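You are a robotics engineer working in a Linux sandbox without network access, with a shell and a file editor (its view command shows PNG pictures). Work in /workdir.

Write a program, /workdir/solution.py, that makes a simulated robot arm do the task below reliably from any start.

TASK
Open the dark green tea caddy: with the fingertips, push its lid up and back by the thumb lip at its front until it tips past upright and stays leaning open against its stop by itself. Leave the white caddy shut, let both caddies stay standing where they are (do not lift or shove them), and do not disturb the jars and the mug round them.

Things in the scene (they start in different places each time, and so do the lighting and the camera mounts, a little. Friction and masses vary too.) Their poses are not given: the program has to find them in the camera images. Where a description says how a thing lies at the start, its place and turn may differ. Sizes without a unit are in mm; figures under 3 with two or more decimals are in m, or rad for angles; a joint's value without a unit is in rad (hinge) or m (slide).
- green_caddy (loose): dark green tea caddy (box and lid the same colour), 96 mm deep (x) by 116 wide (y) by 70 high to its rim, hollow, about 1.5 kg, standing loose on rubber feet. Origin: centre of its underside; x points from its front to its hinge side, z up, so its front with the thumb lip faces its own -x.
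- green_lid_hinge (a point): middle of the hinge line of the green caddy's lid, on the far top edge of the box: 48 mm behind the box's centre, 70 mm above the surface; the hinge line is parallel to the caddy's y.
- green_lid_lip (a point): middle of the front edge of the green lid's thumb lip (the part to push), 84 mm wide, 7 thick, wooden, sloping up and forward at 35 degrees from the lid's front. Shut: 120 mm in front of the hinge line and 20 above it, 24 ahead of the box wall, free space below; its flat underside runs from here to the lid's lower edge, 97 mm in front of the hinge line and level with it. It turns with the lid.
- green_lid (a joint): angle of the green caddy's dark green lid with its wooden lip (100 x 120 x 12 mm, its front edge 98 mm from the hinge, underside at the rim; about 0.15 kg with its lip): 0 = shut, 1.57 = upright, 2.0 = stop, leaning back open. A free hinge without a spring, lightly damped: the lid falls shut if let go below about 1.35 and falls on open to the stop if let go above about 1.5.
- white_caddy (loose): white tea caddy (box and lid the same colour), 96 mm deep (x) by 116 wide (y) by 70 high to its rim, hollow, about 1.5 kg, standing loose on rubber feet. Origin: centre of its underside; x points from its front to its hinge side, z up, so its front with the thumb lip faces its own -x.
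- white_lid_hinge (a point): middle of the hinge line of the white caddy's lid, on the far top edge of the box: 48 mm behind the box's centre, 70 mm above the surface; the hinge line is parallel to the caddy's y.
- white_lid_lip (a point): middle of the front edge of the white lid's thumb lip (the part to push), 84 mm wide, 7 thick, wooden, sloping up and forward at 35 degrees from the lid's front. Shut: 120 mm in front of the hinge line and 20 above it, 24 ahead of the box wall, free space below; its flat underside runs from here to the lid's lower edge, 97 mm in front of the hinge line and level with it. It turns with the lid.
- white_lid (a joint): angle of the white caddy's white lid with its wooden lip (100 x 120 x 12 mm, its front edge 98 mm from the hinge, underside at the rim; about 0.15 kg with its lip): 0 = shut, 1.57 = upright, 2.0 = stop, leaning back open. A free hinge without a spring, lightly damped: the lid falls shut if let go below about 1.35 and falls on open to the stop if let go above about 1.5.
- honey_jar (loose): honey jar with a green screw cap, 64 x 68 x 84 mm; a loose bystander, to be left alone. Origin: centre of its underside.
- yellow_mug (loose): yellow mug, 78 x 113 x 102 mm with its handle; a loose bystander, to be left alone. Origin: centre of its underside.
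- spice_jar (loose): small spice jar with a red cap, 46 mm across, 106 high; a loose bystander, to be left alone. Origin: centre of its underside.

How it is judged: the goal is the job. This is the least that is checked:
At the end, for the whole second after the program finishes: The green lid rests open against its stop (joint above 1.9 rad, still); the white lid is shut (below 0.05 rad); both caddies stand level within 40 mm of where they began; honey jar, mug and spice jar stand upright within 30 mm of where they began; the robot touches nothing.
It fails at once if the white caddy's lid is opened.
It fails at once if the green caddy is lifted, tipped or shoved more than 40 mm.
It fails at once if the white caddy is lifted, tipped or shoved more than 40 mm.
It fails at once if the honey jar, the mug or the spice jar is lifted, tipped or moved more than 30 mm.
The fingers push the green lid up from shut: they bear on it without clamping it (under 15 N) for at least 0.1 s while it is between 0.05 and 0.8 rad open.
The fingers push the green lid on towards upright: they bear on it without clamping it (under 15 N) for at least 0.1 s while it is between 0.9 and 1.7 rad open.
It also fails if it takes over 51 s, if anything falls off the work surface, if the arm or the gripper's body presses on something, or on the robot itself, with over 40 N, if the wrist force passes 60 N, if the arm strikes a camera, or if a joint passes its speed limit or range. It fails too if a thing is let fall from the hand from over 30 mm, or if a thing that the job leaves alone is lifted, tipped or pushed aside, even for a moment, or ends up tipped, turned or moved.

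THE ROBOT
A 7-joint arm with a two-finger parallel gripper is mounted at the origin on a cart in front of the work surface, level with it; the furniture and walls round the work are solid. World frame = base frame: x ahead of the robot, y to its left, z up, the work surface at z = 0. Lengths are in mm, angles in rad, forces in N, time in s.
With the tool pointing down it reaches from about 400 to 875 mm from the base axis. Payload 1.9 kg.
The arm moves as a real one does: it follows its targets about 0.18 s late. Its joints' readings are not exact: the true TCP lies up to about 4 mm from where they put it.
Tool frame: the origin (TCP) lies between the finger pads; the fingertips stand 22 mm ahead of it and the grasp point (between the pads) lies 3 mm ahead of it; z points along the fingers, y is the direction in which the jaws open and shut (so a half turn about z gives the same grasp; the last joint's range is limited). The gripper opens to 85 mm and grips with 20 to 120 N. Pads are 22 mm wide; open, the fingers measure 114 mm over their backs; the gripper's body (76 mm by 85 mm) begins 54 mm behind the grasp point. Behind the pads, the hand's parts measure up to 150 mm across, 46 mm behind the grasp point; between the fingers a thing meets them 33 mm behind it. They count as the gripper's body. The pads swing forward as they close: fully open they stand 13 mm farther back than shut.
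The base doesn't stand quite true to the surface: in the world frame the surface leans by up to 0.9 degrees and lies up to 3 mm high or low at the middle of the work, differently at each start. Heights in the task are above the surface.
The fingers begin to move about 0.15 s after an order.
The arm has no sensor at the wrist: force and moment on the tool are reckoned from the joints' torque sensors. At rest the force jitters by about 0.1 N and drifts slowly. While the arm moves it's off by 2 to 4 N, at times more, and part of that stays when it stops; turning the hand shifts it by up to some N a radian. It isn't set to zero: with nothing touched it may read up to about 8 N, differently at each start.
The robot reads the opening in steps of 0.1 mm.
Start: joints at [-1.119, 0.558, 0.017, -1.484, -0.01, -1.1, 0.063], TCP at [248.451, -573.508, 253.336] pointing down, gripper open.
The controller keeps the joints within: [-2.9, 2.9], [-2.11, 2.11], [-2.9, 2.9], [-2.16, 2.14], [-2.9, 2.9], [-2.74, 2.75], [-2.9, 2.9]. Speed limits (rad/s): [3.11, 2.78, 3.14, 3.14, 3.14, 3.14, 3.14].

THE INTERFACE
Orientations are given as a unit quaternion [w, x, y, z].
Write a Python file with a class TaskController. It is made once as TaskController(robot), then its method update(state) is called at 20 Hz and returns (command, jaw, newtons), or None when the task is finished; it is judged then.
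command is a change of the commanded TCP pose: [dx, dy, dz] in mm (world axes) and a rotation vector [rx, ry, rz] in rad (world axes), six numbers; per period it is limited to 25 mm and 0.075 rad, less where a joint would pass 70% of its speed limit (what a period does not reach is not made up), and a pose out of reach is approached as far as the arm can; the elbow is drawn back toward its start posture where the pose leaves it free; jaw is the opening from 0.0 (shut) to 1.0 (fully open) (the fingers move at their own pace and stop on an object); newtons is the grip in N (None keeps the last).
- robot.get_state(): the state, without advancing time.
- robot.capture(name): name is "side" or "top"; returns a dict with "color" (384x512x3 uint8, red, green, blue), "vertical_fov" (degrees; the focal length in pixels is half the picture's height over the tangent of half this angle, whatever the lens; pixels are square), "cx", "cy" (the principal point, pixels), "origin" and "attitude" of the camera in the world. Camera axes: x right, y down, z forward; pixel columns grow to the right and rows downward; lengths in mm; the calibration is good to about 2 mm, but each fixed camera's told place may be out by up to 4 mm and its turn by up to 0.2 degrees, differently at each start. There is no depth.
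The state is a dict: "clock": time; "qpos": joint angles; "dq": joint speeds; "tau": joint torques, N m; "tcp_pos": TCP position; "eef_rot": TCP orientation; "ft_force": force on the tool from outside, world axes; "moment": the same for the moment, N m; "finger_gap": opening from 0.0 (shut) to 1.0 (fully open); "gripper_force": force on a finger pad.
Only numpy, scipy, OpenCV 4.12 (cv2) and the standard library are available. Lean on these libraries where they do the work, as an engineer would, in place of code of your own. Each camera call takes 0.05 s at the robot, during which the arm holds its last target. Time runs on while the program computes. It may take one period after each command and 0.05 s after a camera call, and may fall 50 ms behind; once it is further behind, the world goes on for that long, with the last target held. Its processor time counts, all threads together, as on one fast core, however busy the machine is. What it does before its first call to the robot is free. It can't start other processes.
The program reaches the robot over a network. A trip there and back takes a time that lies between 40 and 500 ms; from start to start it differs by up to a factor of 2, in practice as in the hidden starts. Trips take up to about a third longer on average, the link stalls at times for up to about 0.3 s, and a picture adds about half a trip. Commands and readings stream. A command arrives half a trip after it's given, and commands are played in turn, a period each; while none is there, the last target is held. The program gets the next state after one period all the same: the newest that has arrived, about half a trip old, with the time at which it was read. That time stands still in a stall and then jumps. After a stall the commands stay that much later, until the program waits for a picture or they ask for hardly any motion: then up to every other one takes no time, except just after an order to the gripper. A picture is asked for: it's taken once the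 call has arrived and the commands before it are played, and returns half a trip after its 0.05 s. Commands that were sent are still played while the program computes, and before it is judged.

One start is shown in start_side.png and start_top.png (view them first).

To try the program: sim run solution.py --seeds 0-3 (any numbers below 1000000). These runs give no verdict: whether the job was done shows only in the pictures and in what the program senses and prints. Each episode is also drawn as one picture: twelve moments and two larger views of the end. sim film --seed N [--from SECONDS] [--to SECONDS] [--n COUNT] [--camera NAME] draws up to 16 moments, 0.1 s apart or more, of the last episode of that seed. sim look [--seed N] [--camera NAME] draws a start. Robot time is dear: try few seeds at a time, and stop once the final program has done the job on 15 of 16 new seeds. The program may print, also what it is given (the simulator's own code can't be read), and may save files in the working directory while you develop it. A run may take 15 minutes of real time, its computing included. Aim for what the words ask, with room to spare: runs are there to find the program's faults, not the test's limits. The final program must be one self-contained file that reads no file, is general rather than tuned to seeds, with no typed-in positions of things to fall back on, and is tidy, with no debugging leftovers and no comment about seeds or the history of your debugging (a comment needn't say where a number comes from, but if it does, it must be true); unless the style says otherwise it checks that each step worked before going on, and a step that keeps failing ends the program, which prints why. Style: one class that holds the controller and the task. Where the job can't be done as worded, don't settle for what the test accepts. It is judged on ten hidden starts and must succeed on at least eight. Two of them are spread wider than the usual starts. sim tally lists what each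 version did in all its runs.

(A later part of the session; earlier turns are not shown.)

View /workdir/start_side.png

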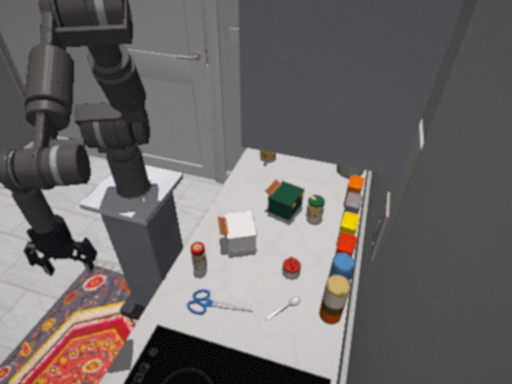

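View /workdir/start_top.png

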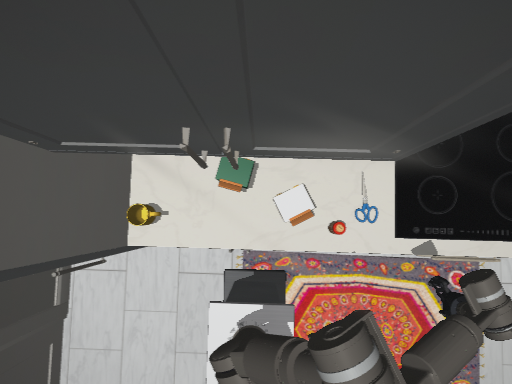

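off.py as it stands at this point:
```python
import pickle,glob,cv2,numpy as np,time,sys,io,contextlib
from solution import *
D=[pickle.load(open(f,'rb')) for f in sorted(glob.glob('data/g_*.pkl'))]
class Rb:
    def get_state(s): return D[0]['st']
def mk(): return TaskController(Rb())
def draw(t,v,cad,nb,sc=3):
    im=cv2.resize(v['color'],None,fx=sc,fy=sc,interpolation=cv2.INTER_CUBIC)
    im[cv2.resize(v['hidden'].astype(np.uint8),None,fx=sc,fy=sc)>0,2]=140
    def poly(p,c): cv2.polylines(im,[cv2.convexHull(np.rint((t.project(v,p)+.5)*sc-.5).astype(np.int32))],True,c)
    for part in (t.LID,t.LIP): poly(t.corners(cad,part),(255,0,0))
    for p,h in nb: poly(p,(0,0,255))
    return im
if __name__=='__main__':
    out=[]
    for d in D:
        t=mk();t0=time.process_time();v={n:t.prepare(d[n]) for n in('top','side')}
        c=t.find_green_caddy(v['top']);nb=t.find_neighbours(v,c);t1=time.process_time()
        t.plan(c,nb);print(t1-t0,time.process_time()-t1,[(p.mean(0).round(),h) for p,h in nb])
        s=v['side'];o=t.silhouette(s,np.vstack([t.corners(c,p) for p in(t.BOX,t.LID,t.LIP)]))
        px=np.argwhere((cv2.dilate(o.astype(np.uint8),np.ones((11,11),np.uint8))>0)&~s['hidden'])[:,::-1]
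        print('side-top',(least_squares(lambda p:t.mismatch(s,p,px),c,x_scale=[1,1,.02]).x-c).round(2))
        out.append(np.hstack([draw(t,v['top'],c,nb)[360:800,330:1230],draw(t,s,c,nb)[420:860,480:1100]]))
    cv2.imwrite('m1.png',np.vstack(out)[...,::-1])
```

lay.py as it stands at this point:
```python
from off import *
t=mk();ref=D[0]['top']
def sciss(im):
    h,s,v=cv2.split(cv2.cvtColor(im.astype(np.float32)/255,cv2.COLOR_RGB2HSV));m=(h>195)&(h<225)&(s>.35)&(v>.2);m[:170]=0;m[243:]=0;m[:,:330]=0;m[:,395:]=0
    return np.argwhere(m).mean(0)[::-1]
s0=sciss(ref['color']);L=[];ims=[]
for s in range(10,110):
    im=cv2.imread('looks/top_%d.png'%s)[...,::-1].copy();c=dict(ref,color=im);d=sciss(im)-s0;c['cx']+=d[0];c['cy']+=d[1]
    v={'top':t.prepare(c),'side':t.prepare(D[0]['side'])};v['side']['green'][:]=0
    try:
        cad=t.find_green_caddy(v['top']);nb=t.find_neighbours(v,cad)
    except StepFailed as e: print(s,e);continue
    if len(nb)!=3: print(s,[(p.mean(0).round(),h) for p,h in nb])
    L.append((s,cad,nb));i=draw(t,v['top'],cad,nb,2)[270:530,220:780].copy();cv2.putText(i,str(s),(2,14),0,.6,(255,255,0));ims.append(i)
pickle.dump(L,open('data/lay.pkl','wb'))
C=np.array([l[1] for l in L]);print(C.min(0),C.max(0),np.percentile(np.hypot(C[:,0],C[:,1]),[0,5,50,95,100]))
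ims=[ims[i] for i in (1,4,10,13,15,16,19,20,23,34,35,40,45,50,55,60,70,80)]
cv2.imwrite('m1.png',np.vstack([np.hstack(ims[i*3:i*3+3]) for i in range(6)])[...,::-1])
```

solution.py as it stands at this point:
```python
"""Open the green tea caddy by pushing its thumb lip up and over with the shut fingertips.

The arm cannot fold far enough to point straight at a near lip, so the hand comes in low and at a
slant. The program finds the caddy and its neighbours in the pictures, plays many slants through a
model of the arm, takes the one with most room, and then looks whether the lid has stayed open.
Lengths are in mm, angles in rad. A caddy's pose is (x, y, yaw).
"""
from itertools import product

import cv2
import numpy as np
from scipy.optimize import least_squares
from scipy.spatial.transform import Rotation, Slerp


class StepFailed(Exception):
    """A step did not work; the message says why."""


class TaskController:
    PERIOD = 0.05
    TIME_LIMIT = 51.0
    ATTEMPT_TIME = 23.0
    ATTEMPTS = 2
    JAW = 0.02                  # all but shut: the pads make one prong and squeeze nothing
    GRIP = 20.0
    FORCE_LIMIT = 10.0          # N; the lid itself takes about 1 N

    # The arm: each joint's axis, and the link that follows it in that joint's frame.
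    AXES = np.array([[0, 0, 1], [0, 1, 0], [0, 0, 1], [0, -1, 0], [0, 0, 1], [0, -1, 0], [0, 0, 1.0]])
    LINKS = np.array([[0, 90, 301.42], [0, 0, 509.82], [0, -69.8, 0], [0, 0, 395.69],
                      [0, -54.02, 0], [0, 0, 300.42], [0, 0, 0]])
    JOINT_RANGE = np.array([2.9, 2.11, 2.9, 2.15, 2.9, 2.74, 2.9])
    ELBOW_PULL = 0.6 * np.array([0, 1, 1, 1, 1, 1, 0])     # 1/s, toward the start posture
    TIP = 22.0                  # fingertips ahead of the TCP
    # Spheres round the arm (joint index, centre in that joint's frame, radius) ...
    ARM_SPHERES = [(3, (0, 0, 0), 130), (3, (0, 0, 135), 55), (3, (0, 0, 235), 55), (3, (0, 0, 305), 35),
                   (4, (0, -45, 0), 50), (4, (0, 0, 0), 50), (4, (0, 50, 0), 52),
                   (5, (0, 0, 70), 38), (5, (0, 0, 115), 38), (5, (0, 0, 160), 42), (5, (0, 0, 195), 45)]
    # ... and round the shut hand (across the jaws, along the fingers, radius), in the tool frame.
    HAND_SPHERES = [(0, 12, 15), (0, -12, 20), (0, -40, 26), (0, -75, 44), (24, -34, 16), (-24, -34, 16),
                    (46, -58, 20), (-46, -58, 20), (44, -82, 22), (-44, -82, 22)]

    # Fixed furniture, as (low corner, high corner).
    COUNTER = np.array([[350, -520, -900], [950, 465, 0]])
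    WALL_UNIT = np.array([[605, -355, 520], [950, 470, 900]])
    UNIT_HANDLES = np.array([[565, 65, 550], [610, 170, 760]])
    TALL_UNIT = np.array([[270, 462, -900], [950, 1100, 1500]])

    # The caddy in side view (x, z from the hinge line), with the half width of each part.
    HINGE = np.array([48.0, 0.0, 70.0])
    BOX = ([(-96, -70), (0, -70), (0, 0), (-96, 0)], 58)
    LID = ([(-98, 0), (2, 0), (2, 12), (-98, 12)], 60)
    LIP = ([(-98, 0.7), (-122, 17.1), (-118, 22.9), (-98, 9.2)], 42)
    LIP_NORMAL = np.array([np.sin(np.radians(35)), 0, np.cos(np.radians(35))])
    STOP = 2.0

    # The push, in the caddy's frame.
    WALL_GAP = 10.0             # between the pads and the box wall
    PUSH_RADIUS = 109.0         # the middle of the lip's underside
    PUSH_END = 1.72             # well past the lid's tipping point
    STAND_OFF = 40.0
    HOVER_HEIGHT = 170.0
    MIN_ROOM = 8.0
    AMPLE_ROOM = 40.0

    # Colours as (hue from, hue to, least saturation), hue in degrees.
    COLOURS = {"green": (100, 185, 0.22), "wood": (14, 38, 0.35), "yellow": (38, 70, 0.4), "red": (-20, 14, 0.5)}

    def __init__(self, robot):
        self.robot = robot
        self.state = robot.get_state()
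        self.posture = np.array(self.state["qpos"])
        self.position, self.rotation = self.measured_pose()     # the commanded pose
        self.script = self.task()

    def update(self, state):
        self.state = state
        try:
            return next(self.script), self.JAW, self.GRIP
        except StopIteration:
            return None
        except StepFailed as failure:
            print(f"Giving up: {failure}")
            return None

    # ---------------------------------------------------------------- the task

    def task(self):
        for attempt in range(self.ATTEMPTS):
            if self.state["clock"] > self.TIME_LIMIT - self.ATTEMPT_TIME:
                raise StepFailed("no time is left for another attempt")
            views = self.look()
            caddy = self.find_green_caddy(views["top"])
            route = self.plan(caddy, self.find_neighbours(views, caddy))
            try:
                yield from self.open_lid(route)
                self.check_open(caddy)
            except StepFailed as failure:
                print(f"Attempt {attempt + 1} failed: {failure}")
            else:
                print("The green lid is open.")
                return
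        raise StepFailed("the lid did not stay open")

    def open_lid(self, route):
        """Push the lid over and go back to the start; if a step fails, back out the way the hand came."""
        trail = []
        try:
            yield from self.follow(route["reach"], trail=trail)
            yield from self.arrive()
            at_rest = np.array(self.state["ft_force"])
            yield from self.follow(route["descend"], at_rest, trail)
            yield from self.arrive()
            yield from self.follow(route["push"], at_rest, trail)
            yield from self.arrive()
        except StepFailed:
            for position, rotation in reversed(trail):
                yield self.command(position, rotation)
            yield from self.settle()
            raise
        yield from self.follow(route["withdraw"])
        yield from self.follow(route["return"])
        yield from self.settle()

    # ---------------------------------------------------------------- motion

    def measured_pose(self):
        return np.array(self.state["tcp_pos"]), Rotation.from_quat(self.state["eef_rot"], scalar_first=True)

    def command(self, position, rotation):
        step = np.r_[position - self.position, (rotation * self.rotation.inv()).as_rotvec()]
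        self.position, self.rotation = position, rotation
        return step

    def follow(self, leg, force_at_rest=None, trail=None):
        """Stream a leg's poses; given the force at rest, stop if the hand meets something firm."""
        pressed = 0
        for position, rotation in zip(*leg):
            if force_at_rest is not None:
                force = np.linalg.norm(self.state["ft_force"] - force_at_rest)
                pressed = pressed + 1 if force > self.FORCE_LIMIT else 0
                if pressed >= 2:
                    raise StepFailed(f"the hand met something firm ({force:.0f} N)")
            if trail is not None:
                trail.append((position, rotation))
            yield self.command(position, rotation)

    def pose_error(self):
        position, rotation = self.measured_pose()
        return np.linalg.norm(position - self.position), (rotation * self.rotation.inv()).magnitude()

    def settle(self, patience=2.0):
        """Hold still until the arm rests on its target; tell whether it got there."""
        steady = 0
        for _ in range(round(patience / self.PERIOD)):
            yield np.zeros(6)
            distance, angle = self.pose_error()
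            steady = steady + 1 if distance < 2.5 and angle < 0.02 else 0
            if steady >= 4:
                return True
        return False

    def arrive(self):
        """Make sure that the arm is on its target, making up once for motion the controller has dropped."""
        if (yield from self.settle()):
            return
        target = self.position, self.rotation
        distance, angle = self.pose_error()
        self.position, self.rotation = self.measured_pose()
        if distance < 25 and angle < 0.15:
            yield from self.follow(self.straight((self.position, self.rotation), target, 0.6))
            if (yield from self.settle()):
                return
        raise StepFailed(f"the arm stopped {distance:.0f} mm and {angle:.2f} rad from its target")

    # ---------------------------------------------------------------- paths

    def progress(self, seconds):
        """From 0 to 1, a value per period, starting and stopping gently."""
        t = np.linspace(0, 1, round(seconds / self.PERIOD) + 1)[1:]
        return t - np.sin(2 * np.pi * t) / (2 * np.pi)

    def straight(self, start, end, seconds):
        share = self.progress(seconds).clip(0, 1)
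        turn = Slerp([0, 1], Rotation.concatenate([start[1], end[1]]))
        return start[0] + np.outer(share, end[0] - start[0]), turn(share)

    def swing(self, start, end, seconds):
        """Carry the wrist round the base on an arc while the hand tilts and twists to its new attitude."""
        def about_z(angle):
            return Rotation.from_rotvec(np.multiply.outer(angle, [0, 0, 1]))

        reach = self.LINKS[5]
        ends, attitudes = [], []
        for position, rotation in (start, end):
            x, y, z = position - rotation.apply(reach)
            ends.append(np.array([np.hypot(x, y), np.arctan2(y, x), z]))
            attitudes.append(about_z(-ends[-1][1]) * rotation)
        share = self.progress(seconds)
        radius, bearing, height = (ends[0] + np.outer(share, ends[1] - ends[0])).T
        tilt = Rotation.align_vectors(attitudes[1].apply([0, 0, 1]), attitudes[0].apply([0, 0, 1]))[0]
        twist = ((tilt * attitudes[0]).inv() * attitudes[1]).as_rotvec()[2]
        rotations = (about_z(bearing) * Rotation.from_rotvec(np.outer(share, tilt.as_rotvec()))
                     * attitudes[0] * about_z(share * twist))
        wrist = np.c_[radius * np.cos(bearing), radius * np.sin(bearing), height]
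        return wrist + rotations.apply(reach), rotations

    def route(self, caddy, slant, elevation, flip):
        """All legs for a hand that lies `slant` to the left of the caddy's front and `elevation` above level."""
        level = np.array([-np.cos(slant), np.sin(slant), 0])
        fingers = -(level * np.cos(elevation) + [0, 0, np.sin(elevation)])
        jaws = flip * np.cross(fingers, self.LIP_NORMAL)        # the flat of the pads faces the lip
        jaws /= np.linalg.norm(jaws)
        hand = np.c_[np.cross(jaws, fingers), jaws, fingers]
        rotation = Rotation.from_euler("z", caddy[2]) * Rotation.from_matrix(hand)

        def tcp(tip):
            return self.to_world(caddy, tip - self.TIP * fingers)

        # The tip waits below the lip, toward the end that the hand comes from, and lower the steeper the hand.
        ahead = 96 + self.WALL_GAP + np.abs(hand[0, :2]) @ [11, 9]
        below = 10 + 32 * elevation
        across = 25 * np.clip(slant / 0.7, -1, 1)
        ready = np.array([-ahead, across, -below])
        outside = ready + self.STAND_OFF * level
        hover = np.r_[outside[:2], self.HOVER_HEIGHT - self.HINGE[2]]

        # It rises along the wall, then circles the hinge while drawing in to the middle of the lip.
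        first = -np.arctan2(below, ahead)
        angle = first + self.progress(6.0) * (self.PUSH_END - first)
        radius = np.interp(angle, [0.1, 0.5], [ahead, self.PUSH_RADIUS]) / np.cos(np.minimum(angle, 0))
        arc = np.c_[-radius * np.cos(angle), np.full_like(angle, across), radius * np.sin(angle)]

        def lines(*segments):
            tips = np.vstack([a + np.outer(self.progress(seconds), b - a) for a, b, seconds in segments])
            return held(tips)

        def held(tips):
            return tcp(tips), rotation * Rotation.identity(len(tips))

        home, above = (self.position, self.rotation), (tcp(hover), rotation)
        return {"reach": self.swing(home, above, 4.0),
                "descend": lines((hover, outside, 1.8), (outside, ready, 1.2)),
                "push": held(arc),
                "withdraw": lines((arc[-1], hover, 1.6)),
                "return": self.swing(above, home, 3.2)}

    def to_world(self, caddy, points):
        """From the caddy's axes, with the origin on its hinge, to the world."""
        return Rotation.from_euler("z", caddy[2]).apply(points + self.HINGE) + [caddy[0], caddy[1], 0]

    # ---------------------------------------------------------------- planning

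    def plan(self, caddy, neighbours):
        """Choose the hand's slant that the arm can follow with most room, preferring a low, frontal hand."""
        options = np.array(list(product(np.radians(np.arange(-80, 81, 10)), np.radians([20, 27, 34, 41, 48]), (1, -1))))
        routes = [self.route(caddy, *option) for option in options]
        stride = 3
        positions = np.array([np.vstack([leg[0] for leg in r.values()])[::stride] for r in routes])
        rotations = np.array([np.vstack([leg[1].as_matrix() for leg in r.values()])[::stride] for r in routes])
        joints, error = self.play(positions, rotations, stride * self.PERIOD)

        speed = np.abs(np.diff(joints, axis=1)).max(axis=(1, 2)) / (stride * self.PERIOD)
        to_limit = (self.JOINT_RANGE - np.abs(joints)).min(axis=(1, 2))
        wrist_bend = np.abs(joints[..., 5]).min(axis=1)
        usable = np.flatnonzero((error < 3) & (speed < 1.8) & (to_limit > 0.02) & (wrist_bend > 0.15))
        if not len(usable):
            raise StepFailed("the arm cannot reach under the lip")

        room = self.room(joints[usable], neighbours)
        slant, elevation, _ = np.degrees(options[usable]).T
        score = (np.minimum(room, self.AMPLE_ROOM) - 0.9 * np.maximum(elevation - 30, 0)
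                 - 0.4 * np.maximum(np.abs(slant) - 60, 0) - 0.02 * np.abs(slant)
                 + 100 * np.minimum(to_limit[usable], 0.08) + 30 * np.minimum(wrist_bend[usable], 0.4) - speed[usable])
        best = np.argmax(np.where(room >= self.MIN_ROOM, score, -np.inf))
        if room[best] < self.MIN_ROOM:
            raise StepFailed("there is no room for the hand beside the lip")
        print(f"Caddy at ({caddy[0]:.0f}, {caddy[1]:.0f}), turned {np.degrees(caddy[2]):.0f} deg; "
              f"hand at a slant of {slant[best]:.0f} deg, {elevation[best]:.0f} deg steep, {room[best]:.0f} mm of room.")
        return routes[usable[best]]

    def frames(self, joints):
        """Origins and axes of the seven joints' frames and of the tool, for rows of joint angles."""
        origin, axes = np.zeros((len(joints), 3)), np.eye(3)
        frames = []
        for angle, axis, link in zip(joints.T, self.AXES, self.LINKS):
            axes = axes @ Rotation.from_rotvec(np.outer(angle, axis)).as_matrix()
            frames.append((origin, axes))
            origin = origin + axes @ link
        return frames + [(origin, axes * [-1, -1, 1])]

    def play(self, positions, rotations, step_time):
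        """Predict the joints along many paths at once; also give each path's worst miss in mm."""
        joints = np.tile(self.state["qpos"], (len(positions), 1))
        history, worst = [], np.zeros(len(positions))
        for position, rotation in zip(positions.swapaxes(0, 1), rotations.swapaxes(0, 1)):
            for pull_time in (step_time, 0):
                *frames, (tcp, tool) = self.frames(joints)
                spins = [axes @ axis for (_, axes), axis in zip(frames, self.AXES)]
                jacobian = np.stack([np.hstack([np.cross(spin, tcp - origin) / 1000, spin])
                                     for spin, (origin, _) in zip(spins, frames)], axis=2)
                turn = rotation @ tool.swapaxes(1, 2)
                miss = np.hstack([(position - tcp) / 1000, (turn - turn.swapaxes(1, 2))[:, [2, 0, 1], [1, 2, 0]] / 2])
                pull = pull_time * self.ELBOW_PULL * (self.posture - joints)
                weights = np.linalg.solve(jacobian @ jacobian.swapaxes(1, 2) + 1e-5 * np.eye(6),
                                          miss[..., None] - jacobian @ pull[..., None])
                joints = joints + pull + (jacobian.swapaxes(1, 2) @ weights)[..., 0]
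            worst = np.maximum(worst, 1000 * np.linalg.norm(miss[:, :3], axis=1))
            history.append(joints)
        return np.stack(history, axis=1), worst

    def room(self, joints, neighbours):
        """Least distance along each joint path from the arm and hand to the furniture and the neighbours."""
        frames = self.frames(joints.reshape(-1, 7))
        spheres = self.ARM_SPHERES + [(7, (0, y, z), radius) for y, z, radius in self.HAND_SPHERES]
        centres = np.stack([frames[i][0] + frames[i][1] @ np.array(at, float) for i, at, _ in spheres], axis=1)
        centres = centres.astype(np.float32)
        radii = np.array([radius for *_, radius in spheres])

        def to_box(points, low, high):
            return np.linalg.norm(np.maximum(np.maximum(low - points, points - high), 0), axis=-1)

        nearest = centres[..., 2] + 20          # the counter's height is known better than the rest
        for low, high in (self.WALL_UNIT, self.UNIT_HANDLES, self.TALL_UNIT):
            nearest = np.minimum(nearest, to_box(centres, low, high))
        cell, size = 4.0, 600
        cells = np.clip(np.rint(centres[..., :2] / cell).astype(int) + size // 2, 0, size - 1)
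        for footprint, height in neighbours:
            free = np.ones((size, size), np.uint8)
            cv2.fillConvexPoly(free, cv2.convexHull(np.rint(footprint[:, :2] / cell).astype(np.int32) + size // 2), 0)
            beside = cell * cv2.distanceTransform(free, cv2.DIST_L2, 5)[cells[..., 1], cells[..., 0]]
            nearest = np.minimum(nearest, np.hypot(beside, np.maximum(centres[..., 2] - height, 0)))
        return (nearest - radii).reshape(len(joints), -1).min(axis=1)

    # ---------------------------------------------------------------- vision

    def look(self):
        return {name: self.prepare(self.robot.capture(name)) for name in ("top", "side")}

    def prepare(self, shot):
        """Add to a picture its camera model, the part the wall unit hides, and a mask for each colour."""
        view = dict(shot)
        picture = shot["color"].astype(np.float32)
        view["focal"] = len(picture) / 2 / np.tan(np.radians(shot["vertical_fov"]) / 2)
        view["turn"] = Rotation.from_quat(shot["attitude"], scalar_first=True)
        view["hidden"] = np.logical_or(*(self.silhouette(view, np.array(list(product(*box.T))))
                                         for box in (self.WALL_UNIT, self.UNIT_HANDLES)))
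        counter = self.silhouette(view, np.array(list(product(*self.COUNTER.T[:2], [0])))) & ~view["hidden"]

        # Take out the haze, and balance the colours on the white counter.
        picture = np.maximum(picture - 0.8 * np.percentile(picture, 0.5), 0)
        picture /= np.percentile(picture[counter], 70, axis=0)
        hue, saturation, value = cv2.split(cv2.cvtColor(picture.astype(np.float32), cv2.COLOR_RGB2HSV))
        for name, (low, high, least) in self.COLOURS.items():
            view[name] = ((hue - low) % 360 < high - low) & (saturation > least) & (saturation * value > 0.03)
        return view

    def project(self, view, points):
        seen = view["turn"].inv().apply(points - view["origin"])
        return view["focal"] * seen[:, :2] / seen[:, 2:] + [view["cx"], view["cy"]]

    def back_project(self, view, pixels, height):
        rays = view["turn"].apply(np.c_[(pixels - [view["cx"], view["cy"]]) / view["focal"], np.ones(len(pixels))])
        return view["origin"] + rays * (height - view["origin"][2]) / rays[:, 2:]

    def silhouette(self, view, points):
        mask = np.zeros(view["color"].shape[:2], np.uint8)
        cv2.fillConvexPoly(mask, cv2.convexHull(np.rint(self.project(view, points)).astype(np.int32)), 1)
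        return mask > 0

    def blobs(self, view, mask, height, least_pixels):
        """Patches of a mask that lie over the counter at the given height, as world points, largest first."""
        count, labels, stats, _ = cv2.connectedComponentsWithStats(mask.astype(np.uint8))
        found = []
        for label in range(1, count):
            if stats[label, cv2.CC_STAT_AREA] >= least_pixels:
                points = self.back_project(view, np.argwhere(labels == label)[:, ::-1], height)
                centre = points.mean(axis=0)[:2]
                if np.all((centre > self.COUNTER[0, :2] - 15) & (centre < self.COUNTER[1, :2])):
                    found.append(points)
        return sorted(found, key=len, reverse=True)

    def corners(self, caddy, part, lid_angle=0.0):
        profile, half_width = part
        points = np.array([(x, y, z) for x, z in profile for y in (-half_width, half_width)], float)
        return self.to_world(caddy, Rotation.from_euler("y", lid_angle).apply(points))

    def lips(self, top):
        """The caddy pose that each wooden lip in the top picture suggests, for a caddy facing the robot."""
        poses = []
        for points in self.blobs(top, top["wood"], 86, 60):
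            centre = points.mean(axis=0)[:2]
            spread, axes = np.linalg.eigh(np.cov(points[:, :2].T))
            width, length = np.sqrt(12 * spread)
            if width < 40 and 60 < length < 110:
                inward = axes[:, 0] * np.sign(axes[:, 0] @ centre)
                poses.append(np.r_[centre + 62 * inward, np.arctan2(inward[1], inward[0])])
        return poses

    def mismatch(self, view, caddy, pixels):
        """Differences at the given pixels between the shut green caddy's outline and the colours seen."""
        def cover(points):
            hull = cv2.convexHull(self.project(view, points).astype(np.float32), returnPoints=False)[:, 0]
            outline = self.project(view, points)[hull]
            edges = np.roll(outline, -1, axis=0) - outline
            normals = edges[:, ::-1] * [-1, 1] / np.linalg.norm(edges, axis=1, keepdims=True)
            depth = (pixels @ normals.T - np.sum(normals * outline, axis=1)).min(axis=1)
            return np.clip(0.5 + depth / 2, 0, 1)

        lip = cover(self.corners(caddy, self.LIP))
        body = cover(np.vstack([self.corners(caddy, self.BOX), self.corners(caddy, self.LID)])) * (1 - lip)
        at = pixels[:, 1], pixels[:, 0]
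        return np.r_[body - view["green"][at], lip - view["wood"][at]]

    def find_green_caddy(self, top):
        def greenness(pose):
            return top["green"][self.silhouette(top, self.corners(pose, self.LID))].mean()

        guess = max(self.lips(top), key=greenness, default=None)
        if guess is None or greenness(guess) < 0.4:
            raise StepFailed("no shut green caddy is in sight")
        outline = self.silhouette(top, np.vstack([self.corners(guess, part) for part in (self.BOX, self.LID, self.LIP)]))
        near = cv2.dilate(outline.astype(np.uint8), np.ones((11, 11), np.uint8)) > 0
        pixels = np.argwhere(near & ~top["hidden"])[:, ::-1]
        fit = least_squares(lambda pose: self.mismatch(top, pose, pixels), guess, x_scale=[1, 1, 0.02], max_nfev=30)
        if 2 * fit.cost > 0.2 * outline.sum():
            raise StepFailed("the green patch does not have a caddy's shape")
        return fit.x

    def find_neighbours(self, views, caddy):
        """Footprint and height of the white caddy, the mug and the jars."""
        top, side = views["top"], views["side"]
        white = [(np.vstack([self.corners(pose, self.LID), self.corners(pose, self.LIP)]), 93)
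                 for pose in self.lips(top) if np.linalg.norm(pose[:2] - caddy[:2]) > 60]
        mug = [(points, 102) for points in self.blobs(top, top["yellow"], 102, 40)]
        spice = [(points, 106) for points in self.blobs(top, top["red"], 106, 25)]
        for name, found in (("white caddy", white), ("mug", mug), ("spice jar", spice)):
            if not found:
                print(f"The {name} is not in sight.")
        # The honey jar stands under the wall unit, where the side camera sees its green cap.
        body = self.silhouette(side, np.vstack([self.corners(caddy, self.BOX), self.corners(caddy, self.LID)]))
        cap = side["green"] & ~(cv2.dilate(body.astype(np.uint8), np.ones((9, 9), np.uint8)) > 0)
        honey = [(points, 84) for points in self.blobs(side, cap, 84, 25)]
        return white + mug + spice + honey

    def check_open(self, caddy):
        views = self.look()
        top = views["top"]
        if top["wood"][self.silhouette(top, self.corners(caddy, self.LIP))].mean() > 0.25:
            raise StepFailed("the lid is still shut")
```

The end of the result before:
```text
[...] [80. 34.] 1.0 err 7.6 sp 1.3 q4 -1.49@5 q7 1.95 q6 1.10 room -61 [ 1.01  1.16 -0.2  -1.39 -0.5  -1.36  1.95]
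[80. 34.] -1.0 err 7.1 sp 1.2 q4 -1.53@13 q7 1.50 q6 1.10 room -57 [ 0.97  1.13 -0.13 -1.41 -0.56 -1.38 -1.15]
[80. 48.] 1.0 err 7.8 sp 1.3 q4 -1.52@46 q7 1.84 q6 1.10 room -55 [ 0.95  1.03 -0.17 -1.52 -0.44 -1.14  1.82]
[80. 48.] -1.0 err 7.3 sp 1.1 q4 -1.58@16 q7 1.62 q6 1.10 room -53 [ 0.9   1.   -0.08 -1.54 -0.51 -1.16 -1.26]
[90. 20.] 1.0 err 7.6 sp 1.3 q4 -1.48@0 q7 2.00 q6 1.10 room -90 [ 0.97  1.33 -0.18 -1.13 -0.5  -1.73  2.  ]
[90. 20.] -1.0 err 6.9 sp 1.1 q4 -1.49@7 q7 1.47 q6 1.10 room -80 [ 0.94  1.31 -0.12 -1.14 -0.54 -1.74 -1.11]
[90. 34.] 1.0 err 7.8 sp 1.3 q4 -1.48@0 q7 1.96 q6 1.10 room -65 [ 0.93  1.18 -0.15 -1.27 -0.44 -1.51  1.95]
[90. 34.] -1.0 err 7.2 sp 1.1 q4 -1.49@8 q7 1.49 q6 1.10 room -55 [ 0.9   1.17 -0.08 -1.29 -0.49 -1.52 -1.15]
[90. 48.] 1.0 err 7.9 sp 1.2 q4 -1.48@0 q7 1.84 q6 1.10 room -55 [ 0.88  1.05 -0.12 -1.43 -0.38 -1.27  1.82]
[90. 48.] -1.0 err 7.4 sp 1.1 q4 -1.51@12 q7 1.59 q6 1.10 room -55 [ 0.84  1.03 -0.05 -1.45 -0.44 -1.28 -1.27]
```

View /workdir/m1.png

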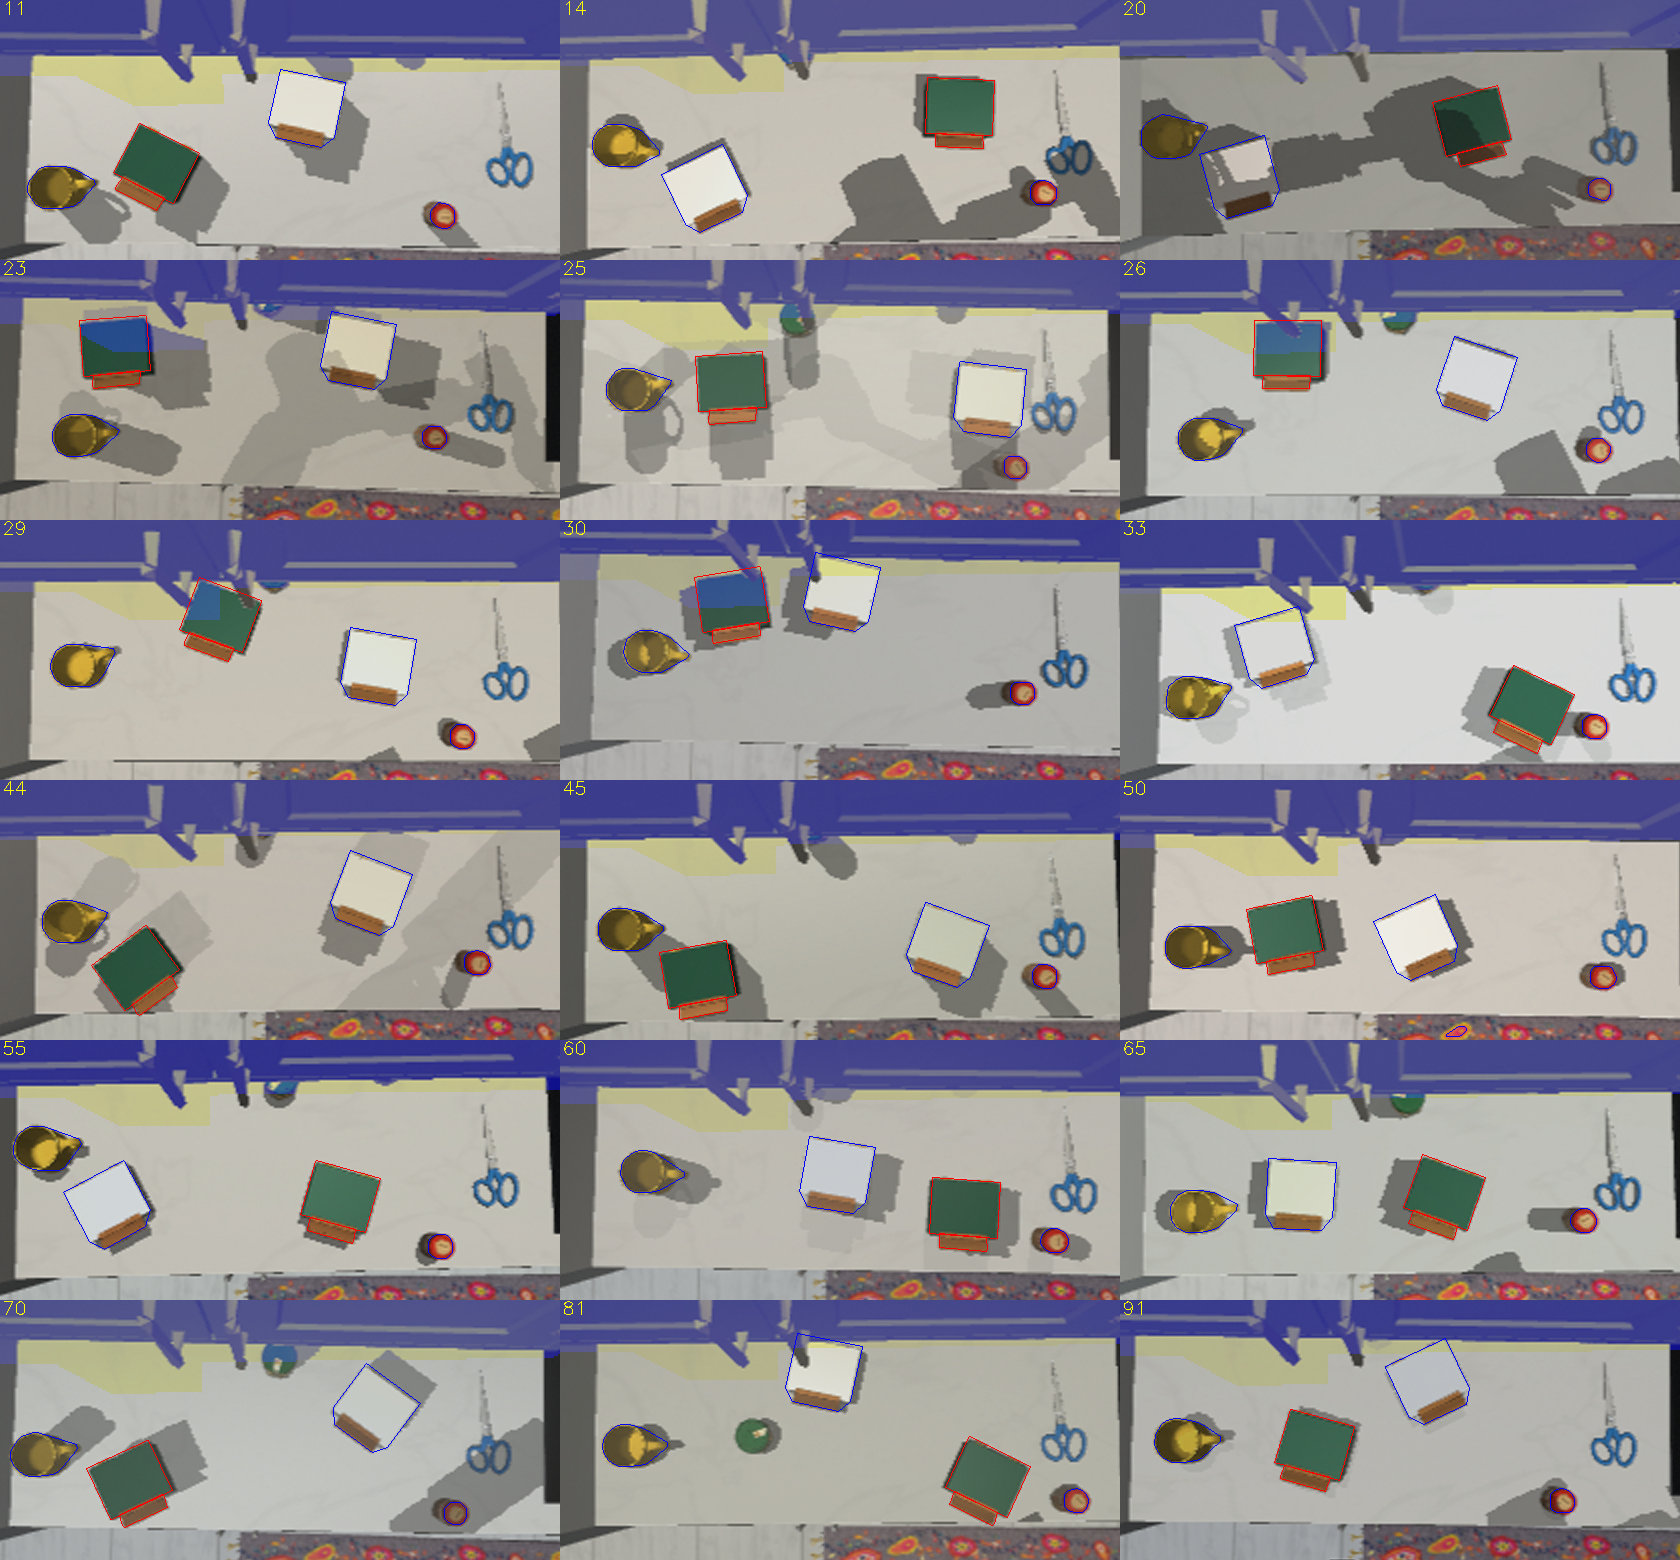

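```bash
cd /workdir; python - <<'E'
import cv2,numpy as np,pickle,glob
a=[cv2.resize(cv2.imread('looks/top_%d.png'%s)[130:270,100:420],None,fx=2.5,fy=2.5) for s in (71,79)]
D=[pickle.load(open(f,'rb')) for f in sorted(glob.glob('data/g_*.pkl'))]
b=[cv2.resize((255*(d['top']['color'][120:190,170:250,::-1]/255)**.6).astype(np.uint8),None,fx=5,fy=5,interpolation=cv2.INTER_CUBIC) for d in D]
c=[cv2.resize((255*(d['top']['color'][235:335,30:160,::-1]/255)**.6).astype(np.uint8),(400,308),interpolation=cv2.INTER_CUBIC) for d in D]
cv2.imwrite('m1.png',np.vstack([np.hstack(a),np.hstack(b),np.hstack(c)]))
E
```

View /workdir/m1.png

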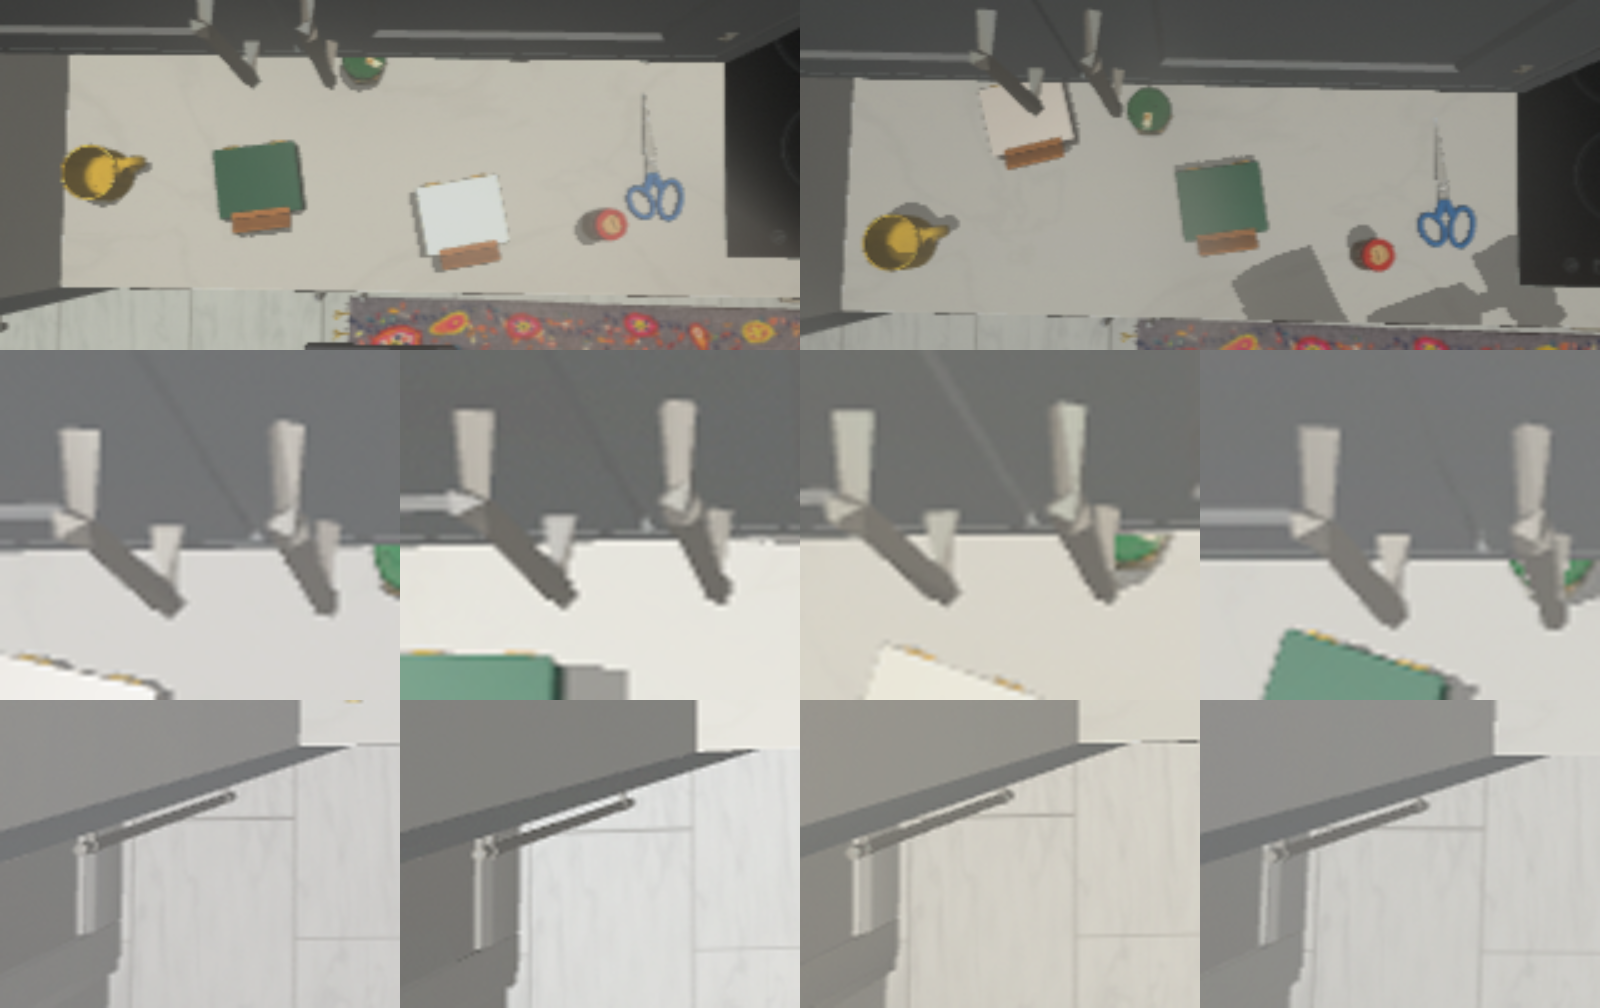

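```bash
cd /workdir; python - <<'E'
s=open('solution.py').read()
def rep(a,b):
    global s
    assert a in s,a
    s=s.replace(a,b)
rep('[[565, 65, 550], [610, 170, 760]]','[[570, 20, 540], [610, 115, 800]]')
rep('''    TALL_UNIT = np.array([[270, 462, -900], [950, 1100, 1500]])
''','''    TALL_UNIT = np.array([[325, 465, -900], [950, 1100, 1500]])
    TALL_HANDLE = np.array([[280, 495, -900], [330, 600, 1500]])
''')
rep('self.UNIT_HANDLES, self.TALL_UNIT)','self.UNIT_HANDLES, self.TALL_UNIT, self.TALL_HANDLE)')
rep('{"green": (100, 185, 0.22), "wood": (14, 38, 0.35), "yellow": (38, 70, 0.4), "red": (-20, 14, 0.5)}','{"green": (100, 185, 0.12), "wood": (13, 38, 0.22), "yellow": (38, 70, 0.28), "red": (-20, 13, 0.28)}')
rep('(centre > self.COUNTER[0, :2] - 15)','(centre > self.COUNTER[0, :2])')
rep('def route(self, caddy, slant, elevation, flip):','def route(self, caddy, slant, elevation, flip, pitch):')
rep('''        return {"reach": self.swing(home, above, 4.0),
''','''        return {"reach": self.swing(self.launch(pitch), above, 3.6),
''')
rep('''self.swing(above, home, 3.2)}''','''self.swing(above, self.launch(pitch), 3.0)}''')
rep('''        home, above = (self.position, self.rotation), (tcp(hover), rotation)
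        return {''','''        home, above = (self.position, self.rotation), (tcp(hover), rotation)
        return {"launch": self.swing(home, self.launch(pitch), 2.0),
                ''')
rep('''    def route(self''','''    def launch(self, pitch):
        """The pose beside the counter that the swing starts from, the hand pitched outward in the arm's plane."""
        frames = self.frames(self.posture[None])
        wrist_axis = frames[5][1][0] @ self.AXES[5]
        rotation = Rotation.from_rotvec(pitch * wrist_axis) * Rotation.from_matrix(frames[7][1][0])
        wrist = frames[5][0][0]
        wrist = np.r_[wrist[:2] * 520 / np.hypot(*wrist[:2]), 230 + 300 * np.cos(pitch)]
        return wrist + rotation.apply(self.LINKS[5]), rotation

    def route(self''')
rep('''(1, -1))))
        routes''','''(1, -1), self.PITCHES)))
        routes''')
rep('    MIN_ROOM','    PITCHES = (0, 1.2)\n    MIN_ROOM')
rep('slant, elevation, _ = np.degrees','slant, elevation, *_ = np.degrees')
rep('(error < 3)','(error < 15)')
rep('np.abs(joints[..., 5]).min(axis=1)','np.abs(joints[:, 14:, 5]).min(axis=1)')
rep('''mm of room.")''','''mm of room.")
        self.dbg=dict(opt=options[usable[best]],room=room[best],lim=to_limit[usable[best]],bend=wrist_bend[usable[best]],speed=speed[usable[best]],J=joints[usable[best]],score=score[best])''')
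open('solution.py','w').write(s)
E
export OMP_NUM_THREADS=1 OPENBLAS_NUM_THREADS=1; python lay.py
cat > cov.py <<'E'
from off import *
from multiprocessing import Pool
np.set_printoptions(precision=2,suppress=True,linewidth=200)
L=pickle.load(open('data/lay.pkl','rb'))
def one(l):
    r=[]
    for p in (0,1.2):
        t=mk();t.PITCHES=(p,)
        with contextlib.redirect_stdout(io.StringIO()):
            try: t.plan(l[1],l[2]);d=t.dbg;r.append((d['score'],'a%4.0f e%3.0f room%3.0f lim%.2f bend%.2f sp%.1f q2max%.1f'%(*np.degrees(d['opt'][:2]),d['room'],d['lim'],d['bend'],d['speed'],d['J'][:,1].max())))
            except StepFailed as e: r.append((-99,'%-52s'%str(e)[:30]))
    return l[0],l[1],r
if __name__=='__main__':
    R=Pool(4).map(one,L)
    for s,c,r in sorted(R,key=lambda x:x[1][1]): print('%3d %4.0f %4.0f %3.0f'%(s,c[0],c[1],np.degrees(c[2])),' | '.join('%3.0f %s'%x for x in r))
E
python cov.py
```

```text
[ 410.98030812 -305.61286883   -0.61647503] [6.47997111e+02 3.52170506e+02 6.31063023e-01] [480.26333605 502.13045339 563.22796509 652.91323542 684.84923098]
 58  536 -306 -25  47 a  70 e 34 room 38 lim0.07 bend0.73 sp0.9 q2max1.0 |  57 a  50 e 27 room 49 lim0.10 bend0.44 sp1.8 q2max1.2
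 63  580 -300 -14  46 a  80 e 34 room 41 lim0.26 bend0.50 sp1.1 q2max1.2 |  57 a  60 e 20 room 40 lim0.17 bend0.50 sp1.8 q2max1.2
 88  530 -278  -5 -99 there is no room for the hand                        |  51 a  70 e 20 room 47 lim0.06 bend0.49 sp1.8 q2max1.3
 37  493 -267 -15  40 a  80 e 34 room 38 lim0.05 bend0.38 sp1.2 q2max1.2 | -99 the arm cannot reach under the                      
 81  438 -265 -26  58 a -60 e 20 room 41 lim0.08 bend0.90 sp0.8 q2max1.0 | -99 the arm cannot reach under the                      
 98  506 -265   2  32 a -20 e 20 room 17 lim0.04 bend0.84 sp1.0 q2max1.0 |  43 a  80 e 27 room 54 lim0.03 bend0.42 sp1.8 q2max1.2
 77  511 -264 -32  52 a  60 e 20 room 40 lim0.02 bend0.78 sp0.9 q2max1.1 |  54 a  40 e 27 room 54 lim0.05 bend0.42 sp1.8 q2max1.2
 64  529 -261 -16  54 a -70 e 20 room 42 lim0.28 bend0.92 sp0.7 q2max1.1 |  27 a  60 e 20 room 10 lim0.09 bend0.47 sp1.8 q2max1.2
 27  571 -231  -2 -99 there is no room for the hand                        |  53 a  70 e 27 room 45 lim0.11 bend0.43 sp1.8 q2max1.1
 73  481 -228   8  24 a -20 e 20 room  9 lim0.04 bend0.88 sp0.9 q2max1.0 | -99 the arm cannot reach under the                      
109  611 -227 -20  52 a  60 e 34 room 41 lim0.06 bend0.66 sp1.0 q2max1.0 |  57 a  50 e 20 room 53 lim0.20 bend0.48 sp1.8 q2max1.2
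 31  515 -227 -20  50 a  80 e 27 room 40 lim0.11 bend0.88 sp0.9 q2max1.1 | -99 there is no room for the hand                       
 74  488 -224  11  49 a -20 e 27 room 32 lim0.07 bend0.88 sp0.9 q2max0.9 | -99 the arm cannot reach under the                      
 33  461 -222 -27  49 a  80 e 27 room 54 lim0.08 bend0.93 sp0.9 q2max1.1 | -99 the arm cannot reach under the                      
 16  600 -222   1  22 a -20 e 34 room 10 lim0.05 bend0.70 sp1.0 q2max0.9 |  22 a  70 e 27 room 10 lim0.15 bend0.43 sp1.8 q2max1.1
 99  541 -216  -7  26 a  80 e 48 room 46 lim0.06 bend0.25 sp1.1 q2max1.1 | -99 the arm cannot reach under the                      
 59  542 -212 -15  46 a  80 e 34 room 47 lim0.09 bend0.79 sp0.9 q2max1.0 | -99 the arm cannot reach under the                      
101  590 -212  -3  37 a  80 e 27 room 34 lim0.02 bend0.69 sp1.0 q2max1.1 | -99 there is no room for the hand                       
 14  589 -209  -3  22 a  80 e 48 room 33 lim0.12 bend0.25 sp1.1 q2max1.1 | -99 there is no room for the hand                       
 12  619 -208 -23  54 a  60 e 34 room 41 lim0.14 bend0.73 sp0.9 q2max1.0 |  56 a  40 e 27 room 39 lim0.18 bend0.43 sp1.8 q2max1.1
 60  475 -207  -4  39 a -40 e 27 room 23 lim0.06 bend0.89 sp0.8 q2max0.9 | -99 the arm cannot reach under the                      
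 24  476 -204  -0  42 a -40 e 27 room 24 lim0.11 bend0.91 sp0.8 q2max0.9 | -99 the arm cannot reach under the                      
106  607 -201  11  29 a -80 e 27 room 20 lim0.30 bend0.92 sp0.9 q2max1.2 |  49 a  80 e 20 room 51 lim0.17 bend0.48 sp1.8 q2max1.2
103  489 -201  13 -99 there is no room for the hand                        | -99 the arm cannot reach under the                      
 32  561 -197  -3  25 a  80 e 48 room 46 lim0.06 bend0.21 sp1.1 q2max1.1 | -99 the arm cannot reach under the                      
 67  547 -192  -0 -99 there is no room for the hand                        |  29 a  70 e 20 room 17 lim0.07 bend0.46 sp1.8 q2max1.2
 72  462 -189 -25  49 a  80 e 27 room 42 lim0.08 bend0.93 sp0.9 q2max1.1 | -99 the arm cannot reach under the                      
 87  507 -183 -15  39 a -60 e 27 room 21 lim0.11 bend0.90 sp0.8 q2max0.9 | -99 the arm cannot reach under the                      
 53  625 -164  23  52 a -50 e 27 room 34 lim0.30 bend0.92 sp0.8 q2max1.1 | -99 the arm cannot reach under the                      
 78  624 -160   4  44 a -80 e 27 room 35 lim0.30 bend0.92 sp0.9 q2max1.1 |  47 a  70 e 20 room 34 lim0.20 bend0.48 sp1.8 q2max1.2
 80  541 -159  -6  30 a  80 e 48 room 46 lim0.06 bend0.35 sp1.1 q2max1.0 | -99 the arm cannot reach under the                      
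 22  530 -153   3 -99 there is no room for the hand                        | -99 the arm cannot reach under the                      
 95  492 -149  -5  33 a -50 e 27 room 17 lim0.06 bend0.90 sp0.8 q2max0.9 | -99 the arm cannot reach under the                      
 20  545 -147  14  50 a -20 e 27 room 37 lim0.03 bend0.84 sp0.9 q2max1.0 | -99 there is no room for the hand                       
 40  513 -142 -20  54 a -70 e 27 room 51 lim0.08 bend0.90 sp0.8 q2max0.9 | -99 the arm cannot reach under the                      
 93  485 -135   3  31 a -40 e 20 room 17 lim0.04 bend0.90 sp0.8 q2max1.0 | -99 the arm cannot reach under the                      
 18  524 -125 -10  52 a -60 e 27 room 34 lim0.09 bend0.90 sp0.8 q2max0.9 | -99 the arm cannot reach under the                      
 55  487 -125 -17  46 a  80 e 27 room 38 lim0.07 bend0.93 sp1.0 q2max1.1 | -99 the arm cannot reach under the                      
 19  596 -119 -11  54 a -50 e 27 room 39 lim0.06 bend0.82 sp1.0 q2max1.0 | -99 the arm cannot reach under the                      
 35  520 -119  13 -99 there is no room for the hand                        | -99 the arm cannot reach under the                      
 51  586  -97 -18  23 a -60 e 34 room 14 lim0.03 bend0.81 sp0.9 q2max0.9 | -99 the arm cannot reach under the                      
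 52  487  -97 -23  48 a  70 e 34 room 45 lim0.06 bend0.89 sp1.0 q2max1.0 | -99 the arm cannot reach under the                      
 94  602  -93 -11  54 a -60 e 34 room 46 lim0.14 bend0.81 sp0.8 q2max0.9 | -99 there is no room for the hand                       
 65  502  -92 -21  50 a -80 e 20 room 51 lim0.09 bend0.92 sp0.7 q2max1.0 | -99 the arm cannot reach under the                      
 79  536  -82   7  44 a -40 e 27 room 28 lim0.05 bend0.88 sp0.8 q2max0.9 | -99 the arm cannot reach under the                      
 13  517  -76 -22  50 a  70 e 34 room 50 lim0.13 bend0.93 sp1.0 q2max1.0 | -99 the arm cannot reach under the                      
 82  582  -55  17  59 a -30 e 27 room 46 lim0.10 bend0.86 sp0.9 q2max0.9 | -99 the arm cannot reach under the                      
 61  587  -47  -1  57 a -50 e 27 room 46 lim0.07 bend0.85 sp0.9 q2max0.9 | -99 there is no room for the hand                       
 54  620  -45   7  55 a -40 e 34 room 42 lim0.14 bend0.79 sp0.8 q2max0.9 | -99 there is no room for the hand                       
 66  516  -35  26  59 a -30 e 27 room 43 lim0.08 bend0.91 sp0.8 q2max0.9 | -99 the arm cannot reach under the                      
 89  620  -27 -15  49 a -60 e 34 room 43 lim0.03 bend0.76 sp0.9 q2max0.9 | -99 there is no room for the hand                       
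 62  619  -14  11  54 a -40 e 34 room 39 lim0.14 bend0.79 sp0.8 q2max0.9 | -99 there is no room for the hand                       
 85  621   -1   6  56 a -50 e 27 room 38 lim0.17 bend0.86 sp0.8 q2max1.0 | -99 there is no room for the hand                       
 92  614   -0  19  58 a -30 e 27 room 40 lim0.09 bend0.81 sp0.9 q2max1.0 | -99 there is no room for the hand                       
 39  544    9   4  58 a -60 e 27 room 54 lim0.10 bend0.91 sp0.7 q2max0.9 | -99 the arm cannot reach under the                      
 46  587   16   0  41 a  70 e 41 room 46 lim0.05 bend0.70 sp1.1 q2max0.9 | -99 the arm cannot reach under the                      
 56  648   17   0  51 a  60 e 34 room 38 lim0.07 bend0.69 sp1.2 q2max1.0 | -99 there is no room for the hand                       
 17  515   67 -16  47 a  40 e 20 room 33 lim0.04 bend0.76 sp1.6 q2max1.2 | -99 the arm cannot reach under the                      
 43  492   71   9  26 a  80 e 34 room 23 lim0.05 bend0.73 sp1.5 q2max1.0 | -99 the arm cannot reach under the                      
100  585   81 -35  23 a  20 e 34 room  8 lim0.21 bend0.54 sp1.5 q2max1.2 | -99 the arm cannot reach under the                      
 90  517   96  -3  49 a  50 e 20 room 37 lim0.03 bend0.77 sp1.6 q2max1.2 | -99 the arm cannot reach under the                      
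 29  626  107 -20  41 a -80 e 34 room 38 lim0.05 bend0.75 sp0.9 q2max0.9 | -99 there is no room for the hand                       
 69  526  126   4  50 a -70 e 27 room 54 lim0.04 bend0.90 sp0.8 q2max0.9 | -99 the arm cannot reach under the                      
 91  509  133 -16  32 a  40 e 48 room 31 lim0.09 bend0.50 sp1.5 q2max1.0 | -99 the arm cannot reach under the                      
107  519  138  -4  36 a -80 e 20 room 32 lim0.02 bend0.90 sp0.8 q2max1.0 | -99 the arm cannot reach under the                      
 97  522  142   4  50 a -80 e 27 room 52 lim0.11 bend0.92 sp0.7 q2max0.9 | -99 the arm cannot reach under the                      
 36  491  149 -16  52 a  30 e 20 room 38 lim0.04 bend0.77 sp1.7 q2max1.2 | -99 the arm cannot reach under the                      
 10  490  160 -12  22 a  40 e 41 room 14 lim0.08 bend0.59 sp1.6 q2max1.0 | -99 the arm cannot reach under the                      
 41  516  167  -1  27 a  50 e 48 room 28 lim0.06 bend0.44 sp1.5 q2max1.0 | -99 the arm cannot reach under the                      
 25  559  177   2  50 a -80 e 27 room 45 lim0.15 bend0.90 sp0.7 q2max1.0 | -99 the arm cannot reach under the                      
105  458  177   1 -99 there is no room for the hand                        | -99 the arm cannot reach under the                      
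 83  480  181   1 -99 there is no room for the hand                        | -99 the arm cannot reach under the                      
 71  528  182   7  11 a -80 e 41 room 11 lim0.10 bend0.77 sp0.9 q2max0.8 | -99 the arm cannot reach under the                      
 28  535  182  -4 -99 there is no room for the hand                        | -99 the arm cannot reach under the                      
 26  626  194  -2  54 a -70 e 27 room 46 lim0.09 bend0.76 sp0.9 q2max1.0 | -99 there is no room for the hand                       
 30  632  196   7 -99 there is no room for the hand                        | -99 there is no room for the hand                       
 21  563  197 -19 -99 there is no room for the hand                        | -99 the arm cannot reach under the                      
102  498  201  12  50 a -80 e 27 room 49 lim0.11 bend0.93 sp0.7 q2max0.9 | -99 the arm cannot reach under the                      
 34  528  202   6  46 a -80 e 34 room 41 lim0.10 bend0.84 sp0.8 q2max0.9 | -99 the arm cannot reach under the                      
 84  492  204   6  47 a -80 e 20 room 40 lim0.05 bend0.91 sp0.8 q2max1.0 | -99 the arm cannot reach under the                      
104  472  205  -4  17 a  40 e 41 room 15 lim0.02 bend0.52 sp1.7 q2max1.0 | -99 the arm cannot reach under the                      
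 38  547  205   3  38 a -80 e 34 room 32 lim0.11 bend0.82 sp0.8 q2max0.9 | -99 the arm cannot reach under the                      
 48  487  207  -0 -99 there is no room for the hand                        | -99 the arm cannot reach under the                      
 50  521  207  11 -99 there is no room for the hand                        | -99 the arm cannot reach under the                      
 86  600  211 -16 -99 there is no room for the hand                        | -99 there is no room for the hand                       
 11  513  230 -28 -99 there is no room for the hand                        | -99 the arm cannot reach under the                      
 49  640  232  14  58 a -50 e 27 room 43 lim0.08 bend0.69 sp1.0 q2max1.0 | -99 there is no room for the hand                       
 96  514  236  -2 -99 there is no room for the hand                        | -99 the arm cannot reach under the                      
 42  614  236  25  57 a -40 e 27 room 47 lim0.06 bend0.71 sp1.0 q2max1.0 | -99 there is no room for the hand                       
 70  461  242  25  54 a -70 e 20 room 42 lim0.10 bend0.93 sp0.7 q2max1.0 | -99 the arm cannot reach under the                      
 75  510  248  29  58 a -60 e 27 room 45 lim0.13 bend0.91 sp0.7 q2max0.9 | -99 the arm cannot reach under the                      
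 15  509  248 -21  50 a  10 e 34 room 39 lim0.05 bend0.41 sp1.7 q2max1.2 | -99 the arm cannot reach under the                      
 47  411  248 -13  24 a  30 e 34 room 10 lim0.10 bend0.76 sp1.8 q2max1.0 | -99 the arm cannot reach under the                      
 45  441  250  10 -99 there is no room for the hand                        | -99 the arm cannot reach under the                      
 68  465  256  12 -99 there is no room for the hand                        | -99 the arm cannot reach under the                      
 44  439  270  36  56 a -60 e 27 room 53 lim0.06 bend0.92 sp0.7 q2max0.9 | -99 the arm cannot reach under the                      
 23  629  271   4  49 a -70 e 20 room 36 lim0.14 bend0.76 sp1.0 q2max1.0 | -99 there is no room for the hand                       
 57  483  280  18  44 a -80 e 27 room 35 lim0.13 bend0.92 sp0.8 q2max0.9 | -99 the arm cannot reach under the                      
108  478  298   9 -99 there is no room for the hand                        | -99 the arm cannot reach under the                      
 76  546  352  18 -99 there is no room for the hand                        | -99 the arm cannot reach under the
```

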